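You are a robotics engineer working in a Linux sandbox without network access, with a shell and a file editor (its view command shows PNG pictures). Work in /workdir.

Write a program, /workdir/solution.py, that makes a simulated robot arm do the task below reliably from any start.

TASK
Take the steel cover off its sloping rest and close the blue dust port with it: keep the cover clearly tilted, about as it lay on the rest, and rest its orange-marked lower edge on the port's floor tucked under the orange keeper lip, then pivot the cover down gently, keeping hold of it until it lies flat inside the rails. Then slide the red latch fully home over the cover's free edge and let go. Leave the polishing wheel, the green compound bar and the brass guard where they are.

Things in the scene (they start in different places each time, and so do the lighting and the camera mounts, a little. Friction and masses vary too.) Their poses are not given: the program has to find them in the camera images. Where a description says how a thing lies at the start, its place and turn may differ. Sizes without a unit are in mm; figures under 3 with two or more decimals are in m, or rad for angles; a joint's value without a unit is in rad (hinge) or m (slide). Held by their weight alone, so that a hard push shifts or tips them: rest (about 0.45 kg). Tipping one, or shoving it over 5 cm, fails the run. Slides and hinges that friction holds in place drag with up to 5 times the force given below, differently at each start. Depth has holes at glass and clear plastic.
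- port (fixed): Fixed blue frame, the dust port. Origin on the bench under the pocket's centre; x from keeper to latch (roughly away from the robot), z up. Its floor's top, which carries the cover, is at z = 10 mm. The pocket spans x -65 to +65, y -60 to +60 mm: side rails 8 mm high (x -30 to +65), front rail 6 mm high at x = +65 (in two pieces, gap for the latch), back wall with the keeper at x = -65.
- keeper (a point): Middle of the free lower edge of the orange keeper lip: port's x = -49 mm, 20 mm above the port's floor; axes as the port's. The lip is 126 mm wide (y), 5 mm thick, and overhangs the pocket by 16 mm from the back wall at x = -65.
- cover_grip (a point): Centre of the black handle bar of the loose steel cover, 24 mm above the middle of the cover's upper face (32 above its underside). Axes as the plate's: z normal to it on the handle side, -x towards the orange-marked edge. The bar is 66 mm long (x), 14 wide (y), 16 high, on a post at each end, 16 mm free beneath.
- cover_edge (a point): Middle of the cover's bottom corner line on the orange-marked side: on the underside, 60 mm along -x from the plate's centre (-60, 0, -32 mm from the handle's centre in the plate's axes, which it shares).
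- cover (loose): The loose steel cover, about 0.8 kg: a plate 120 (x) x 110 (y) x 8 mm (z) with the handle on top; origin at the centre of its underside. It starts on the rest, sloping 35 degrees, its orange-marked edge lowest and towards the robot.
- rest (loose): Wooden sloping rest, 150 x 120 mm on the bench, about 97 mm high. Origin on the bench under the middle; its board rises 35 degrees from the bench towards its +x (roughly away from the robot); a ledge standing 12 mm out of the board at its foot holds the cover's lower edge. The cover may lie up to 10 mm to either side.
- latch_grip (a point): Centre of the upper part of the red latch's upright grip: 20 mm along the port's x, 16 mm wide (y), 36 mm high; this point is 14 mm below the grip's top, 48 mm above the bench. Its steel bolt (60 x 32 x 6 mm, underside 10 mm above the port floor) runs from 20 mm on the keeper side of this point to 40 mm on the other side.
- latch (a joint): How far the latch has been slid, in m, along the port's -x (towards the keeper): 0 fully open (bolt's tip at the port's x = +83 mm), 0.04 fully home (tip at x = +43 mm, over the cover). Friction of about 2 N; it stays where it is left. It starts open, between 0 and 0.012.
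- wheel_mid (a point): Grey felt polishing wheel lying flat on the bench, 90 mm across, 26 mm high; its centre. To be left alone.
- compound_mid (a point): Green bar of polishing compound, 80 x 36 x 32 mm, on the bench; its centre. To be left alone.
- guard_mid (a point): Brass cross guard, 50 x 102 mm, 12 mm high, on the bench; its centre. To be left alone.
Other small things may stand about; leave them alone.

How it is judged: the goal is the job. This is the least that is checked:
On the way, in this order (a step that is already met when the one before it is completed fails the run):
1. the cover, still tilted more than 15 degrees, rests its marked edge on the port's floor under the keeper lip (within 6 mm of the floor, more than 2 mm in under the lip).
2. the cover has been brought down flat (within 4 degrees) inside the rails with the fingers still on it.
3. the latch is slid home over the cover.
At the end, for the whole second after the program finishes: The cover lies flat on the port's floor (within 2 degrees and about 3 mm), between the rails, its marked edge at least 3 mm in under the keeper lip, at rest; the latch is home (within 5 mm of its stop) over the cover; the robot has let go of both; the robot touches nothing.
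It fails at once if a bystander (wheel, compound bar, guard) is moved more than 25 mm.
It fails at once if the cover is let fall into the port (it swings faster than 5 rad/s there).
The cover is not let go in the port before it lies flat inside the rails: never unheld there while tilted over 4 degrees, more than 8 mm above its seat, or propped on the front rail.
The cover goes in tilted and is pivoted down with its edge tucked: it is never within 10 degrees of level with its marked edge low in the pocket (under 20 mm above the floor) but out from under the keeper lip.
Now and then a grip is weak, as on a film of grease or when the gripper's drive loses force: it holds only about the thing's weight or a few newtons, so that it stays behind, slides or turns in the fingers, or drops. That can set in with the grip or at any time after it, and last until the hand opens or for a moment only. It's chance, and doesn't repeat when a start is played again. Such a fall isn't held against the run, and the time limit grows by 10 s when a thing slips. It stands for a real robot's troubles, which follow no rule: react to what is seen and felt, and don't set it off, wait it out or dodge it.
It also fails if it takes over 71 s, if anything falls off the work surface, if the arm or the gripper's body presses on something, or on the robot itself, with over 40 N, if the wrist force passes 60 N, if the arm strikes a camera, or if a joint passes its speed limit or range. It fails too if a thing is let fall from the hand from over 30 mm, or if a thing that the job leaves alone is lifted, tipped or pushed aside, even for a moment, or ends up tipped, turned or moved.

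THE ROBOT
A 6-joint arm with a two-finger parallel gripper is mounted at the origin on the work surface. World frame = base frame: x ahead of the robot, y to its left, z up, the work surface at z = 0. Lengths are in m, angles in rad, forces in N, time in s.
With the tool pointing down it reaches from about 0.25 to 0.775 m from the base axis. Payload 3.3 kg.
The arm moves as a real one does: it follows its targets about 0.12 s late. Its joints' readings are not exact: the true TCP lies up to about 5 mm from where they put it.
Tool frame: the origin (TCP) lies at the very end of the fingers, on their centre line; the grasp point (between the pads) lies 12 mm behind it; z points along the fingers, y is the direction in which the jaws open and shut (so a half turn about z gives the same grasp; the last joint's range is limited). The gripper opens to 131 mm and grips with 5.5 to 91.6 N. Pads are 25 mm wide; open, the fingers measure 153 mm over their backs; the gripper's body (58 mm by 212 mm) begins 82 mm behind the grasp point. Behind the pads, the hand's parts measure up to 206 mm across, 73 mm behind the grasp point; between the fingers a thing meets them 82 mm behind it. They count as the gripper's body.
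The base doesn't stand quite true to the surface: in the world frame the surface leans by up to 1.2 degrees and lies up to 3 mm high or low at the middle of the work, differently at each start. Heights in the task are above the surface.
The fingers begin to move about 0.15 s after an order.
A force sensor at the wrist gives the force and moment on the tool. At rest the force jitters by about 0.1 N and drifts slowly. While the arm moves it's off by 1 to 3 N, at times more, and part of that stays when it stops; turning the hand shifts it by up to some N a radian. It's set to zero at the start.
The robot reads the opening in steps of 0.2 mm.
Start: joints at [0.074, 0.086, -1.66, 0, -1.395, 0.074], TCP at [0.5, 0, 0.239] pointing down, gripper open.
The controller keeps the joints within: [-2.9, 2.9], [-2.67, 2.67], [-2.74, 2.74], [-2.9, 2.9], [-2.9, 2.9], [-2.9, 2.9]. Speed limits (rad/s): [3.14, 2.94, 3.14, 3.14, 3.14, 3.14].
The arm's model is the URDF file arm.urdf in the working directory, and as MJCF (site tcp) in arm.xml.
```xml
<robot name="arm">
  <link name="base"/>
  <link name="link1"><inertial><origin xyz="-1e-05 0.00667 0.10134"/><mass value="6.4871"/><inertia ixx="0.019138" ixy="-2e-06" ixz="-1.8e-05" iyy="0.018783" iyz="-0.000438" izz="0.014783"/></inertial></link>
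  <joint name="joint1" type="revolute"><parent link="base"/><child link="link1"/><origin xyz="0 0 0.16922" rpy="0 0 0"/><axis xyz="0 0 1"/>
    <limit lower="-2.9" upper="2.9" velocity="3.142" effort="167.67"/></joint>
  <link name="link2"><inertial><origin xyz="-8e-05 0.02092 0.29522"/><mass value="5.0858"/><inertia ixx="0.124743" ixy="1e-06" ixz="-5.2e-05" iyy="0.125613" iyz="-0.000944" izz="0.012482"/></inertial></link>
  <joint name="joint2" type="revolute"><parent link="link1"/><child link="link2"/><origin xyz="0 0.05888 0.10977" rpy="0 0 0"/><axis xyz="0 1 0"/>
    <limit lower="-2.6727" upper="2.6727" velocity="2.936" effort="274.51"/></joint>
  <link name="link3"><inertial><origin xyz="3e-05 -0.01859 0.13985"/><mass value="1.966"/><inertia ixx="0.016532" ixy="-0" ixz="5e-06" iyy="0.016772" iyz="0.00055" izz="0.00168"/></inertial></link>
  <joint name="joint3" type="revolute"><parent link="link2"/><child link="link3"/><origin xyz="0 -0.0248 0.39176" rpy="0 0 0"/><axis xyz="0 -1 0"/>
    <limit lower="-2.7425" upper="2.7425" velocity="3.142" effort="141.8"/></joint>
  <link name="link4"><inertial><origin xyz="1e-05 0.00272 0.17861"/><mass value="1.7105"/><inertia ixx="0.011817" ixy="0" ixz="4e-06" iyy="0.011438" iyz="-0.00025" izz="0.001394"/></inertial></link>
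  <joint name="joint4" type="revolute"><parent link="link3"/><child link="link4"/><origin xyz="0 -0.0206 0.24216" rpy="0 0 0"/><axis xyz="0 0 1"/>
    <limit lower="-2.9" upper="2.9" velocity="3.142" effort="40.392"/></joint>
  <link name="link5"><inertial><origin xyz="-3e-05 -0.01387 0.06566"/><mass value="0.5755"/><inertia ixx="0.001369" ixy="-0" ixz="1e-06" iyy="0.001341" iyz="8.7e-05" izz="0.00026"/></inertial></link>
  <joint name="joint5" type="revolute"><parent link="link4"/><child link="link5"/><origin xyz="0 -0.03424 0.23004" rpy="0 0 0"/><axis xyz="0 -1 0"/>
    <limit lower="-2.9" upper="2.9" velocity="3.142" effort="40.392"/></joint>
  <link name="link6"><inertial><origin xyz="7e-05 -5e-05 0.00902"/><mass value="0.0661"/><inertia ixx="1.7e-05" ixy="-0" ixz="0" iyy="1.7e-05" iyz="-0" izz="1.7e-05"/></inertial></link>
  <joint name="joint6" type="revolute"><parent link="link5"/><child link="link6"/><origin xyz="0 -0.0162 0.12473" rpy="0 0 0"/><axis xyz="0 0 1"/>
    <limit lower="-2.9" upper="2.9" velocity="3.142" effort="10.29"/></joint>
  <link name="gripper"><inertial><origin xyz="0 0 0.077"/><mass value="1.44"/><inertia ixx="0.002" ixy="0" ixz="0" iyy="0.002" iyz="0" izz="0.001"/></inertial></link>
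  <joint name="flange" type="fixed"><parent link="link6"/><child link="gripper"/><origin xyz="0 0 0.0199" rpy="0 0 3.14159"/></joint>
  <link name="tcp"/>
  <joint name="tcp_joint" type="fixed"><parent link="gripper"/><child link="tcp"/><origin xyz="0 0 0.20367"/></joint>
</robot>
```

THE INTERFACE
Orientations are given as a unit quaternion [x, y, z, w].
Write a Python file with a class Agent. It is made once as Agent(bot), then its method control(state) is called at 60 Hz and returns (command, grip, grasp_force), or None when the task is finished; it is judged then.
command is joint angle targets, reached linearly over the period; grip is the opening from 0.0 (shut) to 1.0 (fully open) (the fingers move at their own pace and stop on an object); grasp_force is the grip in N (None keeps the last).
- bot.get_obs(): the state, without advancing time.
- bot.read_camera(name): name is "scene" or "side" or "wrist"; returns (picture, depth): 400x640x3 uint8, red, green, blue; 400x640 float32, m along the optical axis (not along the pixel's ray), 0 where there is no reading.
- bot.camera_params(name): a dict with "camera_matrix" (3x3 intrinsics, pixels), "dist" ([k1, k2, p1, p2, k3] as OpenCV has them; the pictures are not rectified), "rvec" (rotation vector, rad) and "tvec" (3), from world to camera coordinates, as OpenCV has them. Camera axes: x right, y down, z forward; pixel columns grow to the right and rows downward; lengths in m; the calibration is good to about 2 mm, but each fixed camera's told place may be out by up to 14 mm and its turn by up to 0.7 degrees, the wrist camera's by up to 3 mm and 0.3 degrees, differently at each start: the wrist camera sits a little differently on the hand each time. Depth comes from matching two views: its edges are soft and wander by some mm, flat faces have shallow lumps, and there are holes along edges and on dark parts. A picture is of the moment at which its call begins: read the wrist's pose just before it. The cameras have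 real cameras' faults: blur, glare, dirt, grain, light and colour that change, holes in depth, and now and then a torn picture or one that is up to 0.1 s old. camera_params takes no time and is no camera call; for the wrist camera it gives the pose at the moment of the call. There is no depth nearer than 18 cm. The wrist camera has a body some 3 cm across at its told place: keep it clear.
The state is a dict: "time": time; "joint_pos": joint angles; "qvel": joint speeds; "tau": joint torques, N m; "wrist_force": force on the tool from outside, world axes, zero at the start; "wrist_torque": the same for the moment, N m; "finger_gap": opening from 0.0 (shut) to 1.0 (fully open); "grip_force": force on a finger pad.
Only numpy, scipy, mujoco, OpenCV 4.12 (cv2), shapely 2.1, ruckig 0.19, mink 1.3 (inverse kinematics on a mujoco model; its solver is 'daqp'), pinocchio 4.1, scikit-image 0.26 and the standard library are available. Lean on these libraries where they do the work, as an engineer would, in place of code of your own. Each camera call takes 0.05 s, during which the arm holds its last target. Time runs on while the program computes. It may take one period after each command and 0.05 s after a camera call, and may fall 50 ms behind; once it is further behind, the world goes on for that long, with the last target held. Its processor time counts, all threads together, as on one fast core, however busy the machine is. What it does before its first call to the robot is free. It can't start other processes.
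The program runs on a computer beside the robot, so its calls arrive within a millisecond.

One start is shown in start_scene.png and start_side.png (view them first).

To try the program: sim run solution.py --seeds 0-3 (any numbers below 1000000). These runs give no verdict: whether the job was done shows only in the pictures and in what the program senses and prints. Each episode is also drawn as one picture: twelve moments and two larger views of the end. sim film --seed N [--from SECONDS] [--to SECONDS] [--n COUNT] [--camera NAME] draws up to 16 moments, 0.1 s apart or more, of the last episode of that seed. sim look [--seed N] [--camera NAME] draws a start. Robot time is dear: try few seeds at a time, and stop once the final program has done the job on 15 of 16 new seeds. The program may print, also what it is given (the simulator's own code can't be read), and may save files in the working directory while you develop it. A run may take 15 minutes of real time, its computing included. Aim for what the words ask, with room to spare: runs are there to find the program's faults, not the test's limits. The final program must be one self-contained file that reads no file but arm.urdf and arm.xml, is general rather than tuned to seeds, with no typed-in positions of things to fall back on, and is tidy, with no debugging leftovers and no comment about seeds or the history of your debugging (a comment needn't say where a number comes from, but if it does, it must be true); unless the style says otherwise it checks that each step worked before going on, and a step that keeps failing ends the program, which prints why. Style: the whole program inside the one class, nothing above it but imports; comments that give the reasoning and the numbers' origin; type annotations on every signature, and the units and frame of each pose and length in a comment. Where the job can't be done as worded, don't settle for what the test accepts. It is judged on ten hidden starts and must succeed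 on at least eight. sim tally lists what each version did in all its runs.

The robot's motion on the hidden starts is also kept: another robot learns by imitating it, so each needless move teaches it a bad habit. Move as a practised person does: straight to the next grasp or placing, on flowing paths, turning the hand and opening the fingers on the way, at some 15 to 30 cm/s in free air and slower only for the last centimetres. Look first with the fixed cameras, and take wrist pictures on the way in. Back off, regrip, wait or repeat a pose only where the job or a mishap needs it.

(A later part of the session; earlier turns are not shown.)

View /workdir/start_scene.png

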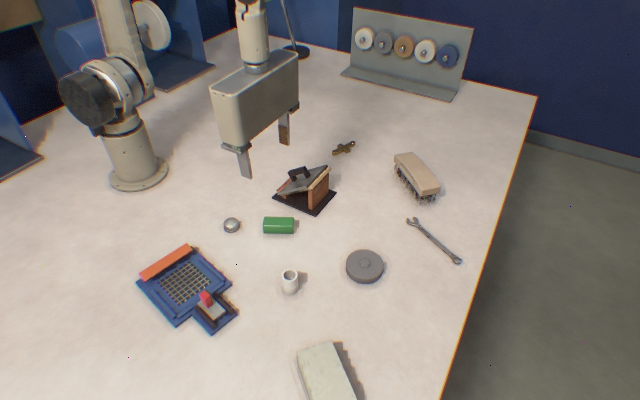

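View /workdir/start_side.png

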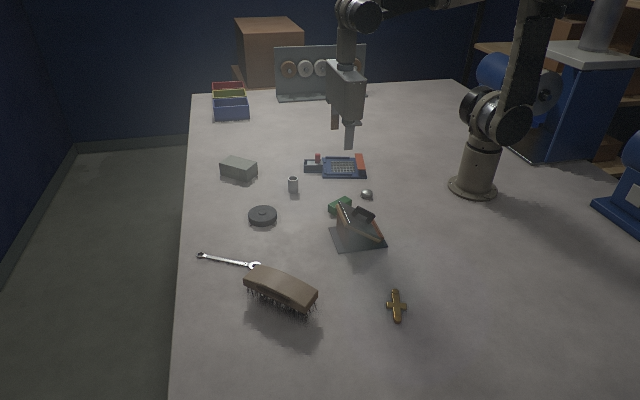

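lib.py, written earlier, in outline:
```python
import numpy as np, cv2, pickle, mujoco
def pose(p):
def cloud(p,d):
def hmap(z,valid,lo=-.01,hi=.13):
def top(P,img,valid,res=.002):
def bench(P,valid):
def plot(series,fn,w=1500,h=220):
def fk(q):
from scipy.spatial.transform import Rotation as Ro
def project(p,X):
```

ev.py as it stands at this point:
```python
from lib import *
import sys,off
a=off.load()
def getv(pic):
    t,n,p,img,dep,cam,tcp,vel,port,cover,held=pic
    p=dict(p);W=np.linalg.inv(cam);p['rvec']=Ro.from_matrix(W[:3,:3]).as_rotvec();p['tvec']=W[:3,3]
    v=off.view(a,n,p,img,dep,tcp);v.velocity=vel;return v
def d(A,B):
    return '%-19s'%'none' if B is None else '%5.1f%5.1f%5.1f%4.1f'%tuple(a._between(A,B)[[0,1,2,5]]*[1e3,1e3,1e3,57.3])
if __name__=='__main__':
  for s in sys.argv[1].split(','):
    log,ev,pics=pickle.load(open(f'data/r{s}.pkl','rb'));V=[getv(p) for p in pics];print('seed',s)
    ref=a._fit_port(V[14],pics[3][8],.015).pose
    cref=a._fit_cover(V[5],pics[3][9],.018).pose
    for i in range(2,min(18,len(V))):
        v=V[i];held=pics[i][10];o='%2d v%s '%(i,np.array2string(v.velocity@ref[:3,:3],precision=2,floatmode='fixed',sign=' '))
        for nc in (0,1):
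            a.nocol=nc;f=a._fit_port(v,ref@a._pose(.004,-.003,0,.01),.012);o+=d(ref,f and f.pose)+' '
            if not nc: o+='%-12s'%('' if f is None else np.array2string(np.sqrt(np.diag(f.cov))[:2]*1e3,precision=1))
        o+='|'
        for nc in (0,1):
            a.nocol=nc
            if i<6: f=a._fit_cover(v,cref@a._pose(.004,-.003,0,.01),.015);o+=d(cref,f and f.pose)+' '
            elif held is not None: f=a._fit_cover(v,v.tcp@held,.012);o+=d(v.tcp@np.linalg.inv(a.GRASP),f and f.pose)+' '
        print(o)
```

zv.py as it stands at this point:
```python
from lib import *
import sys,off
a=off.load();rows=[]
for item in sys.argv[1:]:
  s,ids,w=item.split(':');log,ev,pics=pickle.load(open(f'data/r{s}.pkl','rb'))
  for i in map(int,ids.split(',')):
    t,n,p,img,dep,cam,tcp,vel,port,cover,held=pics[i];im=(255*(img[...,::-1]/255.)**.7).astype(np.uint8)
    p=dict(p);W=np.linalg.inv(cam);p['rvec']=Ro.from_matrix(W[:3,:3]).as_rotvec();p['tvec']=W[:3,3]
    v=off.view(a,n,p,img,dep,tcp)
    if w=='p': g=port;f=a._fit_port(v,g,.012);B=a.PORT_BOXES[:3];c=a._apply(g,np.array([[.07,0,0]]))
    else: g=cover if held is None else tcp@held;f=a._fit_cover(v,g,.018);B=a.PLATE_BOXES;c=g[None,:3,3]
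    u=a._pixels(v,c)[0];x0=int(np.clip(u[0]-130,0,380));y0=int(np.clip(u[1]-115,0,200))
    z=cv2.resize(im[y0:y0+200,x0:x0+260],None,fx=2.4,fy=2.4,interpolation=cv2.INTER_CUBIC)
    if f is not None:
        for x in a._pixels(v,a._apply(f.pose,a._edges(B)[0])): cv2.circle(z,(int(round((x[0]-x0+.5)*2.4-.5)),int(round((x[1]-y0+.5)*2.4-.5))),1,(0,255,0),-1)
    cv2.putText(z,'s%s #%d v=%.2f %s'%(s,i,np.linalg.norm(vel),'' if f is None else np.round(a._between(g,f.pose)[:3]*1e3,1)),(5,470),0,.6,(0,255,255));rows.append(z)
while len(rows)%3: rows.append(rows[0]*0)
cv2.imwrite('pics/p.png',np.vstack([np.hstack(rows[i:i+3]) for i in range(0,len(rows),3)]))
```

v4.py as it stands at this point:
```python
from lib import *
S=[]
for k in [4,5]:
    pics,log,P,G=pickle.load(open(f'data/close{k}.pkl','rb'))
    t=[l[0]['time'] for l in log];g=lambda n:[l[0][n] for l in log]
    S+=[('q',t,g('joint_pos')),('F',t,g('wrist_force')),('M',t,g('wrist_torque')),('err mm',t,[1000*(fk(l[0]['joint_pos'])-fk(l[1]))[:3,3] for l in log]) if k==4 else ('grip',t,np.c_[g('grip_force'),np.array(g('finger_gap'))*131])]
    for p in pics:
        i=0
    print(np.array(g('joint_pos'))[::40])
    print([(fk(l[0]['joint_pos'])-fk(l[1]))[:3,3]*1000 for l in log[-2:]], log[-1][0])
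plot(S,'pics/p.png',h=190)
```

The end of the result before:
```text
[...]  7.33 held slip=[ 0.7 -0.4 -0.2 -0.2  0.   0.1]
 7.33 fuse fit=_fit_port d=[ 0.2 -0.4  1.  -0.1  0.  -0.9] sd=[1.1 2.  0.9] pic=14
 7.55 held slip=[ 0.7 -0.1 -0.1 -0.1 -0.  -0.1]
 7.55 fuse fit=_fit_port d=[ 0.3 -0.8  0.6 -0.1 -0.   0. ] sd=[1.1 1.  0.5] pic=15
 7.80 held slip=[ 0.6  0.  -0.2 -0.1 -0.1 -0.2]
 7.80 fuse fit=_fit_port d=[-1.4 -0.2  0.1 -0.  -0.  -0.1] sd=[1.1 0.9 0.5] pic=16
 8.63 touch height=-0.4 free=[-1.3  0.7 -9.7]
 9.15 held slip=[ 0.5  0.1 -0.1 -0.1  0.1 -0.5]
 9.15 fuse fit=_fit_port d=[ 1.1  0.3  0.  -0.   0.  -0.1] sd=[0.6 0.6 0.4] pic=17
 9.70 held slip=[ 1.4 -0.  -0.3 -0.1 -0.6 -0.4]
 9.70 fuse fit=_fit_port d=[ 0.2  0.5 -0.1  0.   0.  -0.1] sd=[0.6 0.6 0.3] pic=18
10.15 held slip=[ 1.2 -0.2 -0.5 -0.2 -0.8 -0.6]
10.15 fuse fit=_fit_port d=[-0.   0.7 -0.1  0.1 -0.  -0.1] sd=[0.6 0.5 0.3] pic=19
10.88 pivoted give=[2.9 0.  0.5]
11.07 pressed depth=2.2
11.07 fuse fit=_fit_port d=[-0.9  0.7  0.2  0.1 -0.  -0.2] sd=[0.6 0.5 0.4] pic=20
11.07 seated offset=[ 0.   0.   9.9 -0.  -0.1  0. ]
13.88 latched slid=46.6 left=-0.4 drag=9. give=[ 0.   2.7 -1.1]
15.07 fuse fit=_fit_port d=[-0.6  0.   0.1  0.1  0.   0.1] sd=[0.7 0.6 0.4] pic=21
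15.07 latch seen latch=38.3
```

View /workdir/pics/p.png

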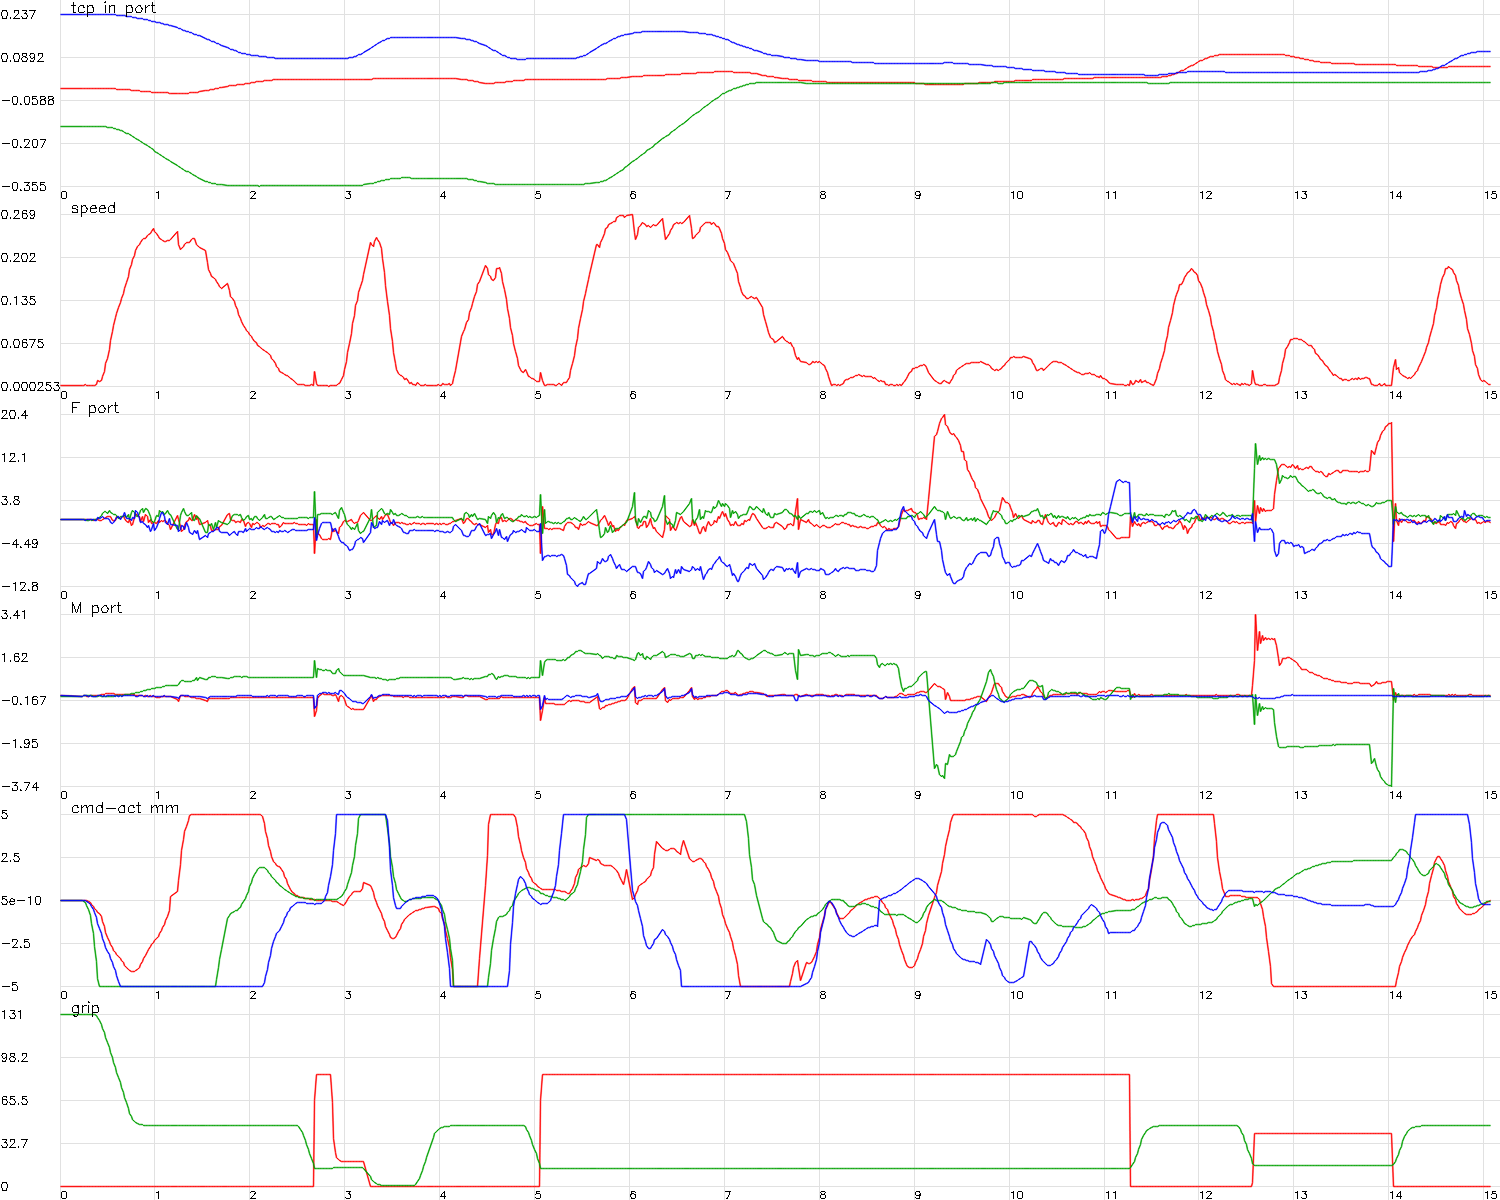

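```bash
cd /workdir; cat > edge.py <<'E'
from lib import *
import sys
S=[]
for s in sys.argv[1].split(','):
    log,ev,pics=pickle.load(open(f'data/r{s}.pkl','rb'));tt=[e[0] for e in ev if e[1]=='touch'][-1]
    L=[l for l in log if tt-1.6<l[0]['time']<tt+2.7 and l[3] is not None];P=[l[4] for l in L if l[0]['time']<tt+.7][-1];H=[l[3] for l in L if l[0]['time']<tt+.7][-1]
    t=np.array([l[0]['time'] for l in L]);E=np.array([np.linalg.inv(P)@fk(l[0]['joint_pos'])@H@T((-.06,0,0)) for l in L]);C=np.array([np.linalg.inv(P)@fk(l[1])@H@T((-.06,0,0)) for l in L])
    lip=np.array([(np.linalg.inv(e)@[-.049,0,.03,1])[:3] for e in E])*1e3
    F=np.array([l[0]['wrist_force'] for l in L])@P[:3,:3]
    th=np.arcsin(E[:,2,0]);cl=np.where(lip[:,0]>0,lip[:,2]-8,np.hypot(lip[:,0],lip[:,2]-8))
    S+=[('seed %s: x+60 (red), y, z-10, cmd x, lip clearance, corner-wall'%s,t,np.clip(np.c_[E[:,0,3]*1e3+60,E[:,1,3]*1e3,E[:,2,3]*1e3-10,C[:,0,3]*1e3+60,cl,E[:,0,3]*1e3+65-8*np.sin(th)],-4,16)),('F',t,F)]
plot(S,'pics/p.png',h=240)
E
python edge.py 0,1,4; cp pics/p.png pics/q.png
cat > v6.py <<'E'
from ev import *
out=[]
for s,i in [(1,2),(1,17),(6,17)]:
    log,ev,pics=pickle.load(open(f'data/r{s}.pkl','rb'));v=getv(pics[i]);M=a._fit_port(v,pics[3][8],.015).pose
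    row=[]
    for z in ([.035,.016] if i==2 else [.016]):
        gx,gy=np.meshgrid(np.arange(165,-95,-.3333)/1000,np.arange(80,-80,-.3333)/1000,indexing='ij')
        uv=a._pixels(v,a._apply(M,np.stack([gx,gy,gx*0+z],-1).reshape(-1,3))).reshape(*gx.shape,2)
        r=a._sample((255*(v.colour[...,::-1]/255.)**.5).astype(np.uint8),uv,cv2.INTER_CUBIC)
        for x in [-77,-49,60,65,73,80,149]: r[(165-x)*3,::5]=(0,255,255);cv2.putText(r,str(x),(0,(165-x)*3),0,.35,(0,0,255))
        out.append(r)
cv2.imwrite('pics/p.png',np.hstack(out))
E
python v6.py
```

View /workdir/pics/q.png

View /workdir/pics/p.png

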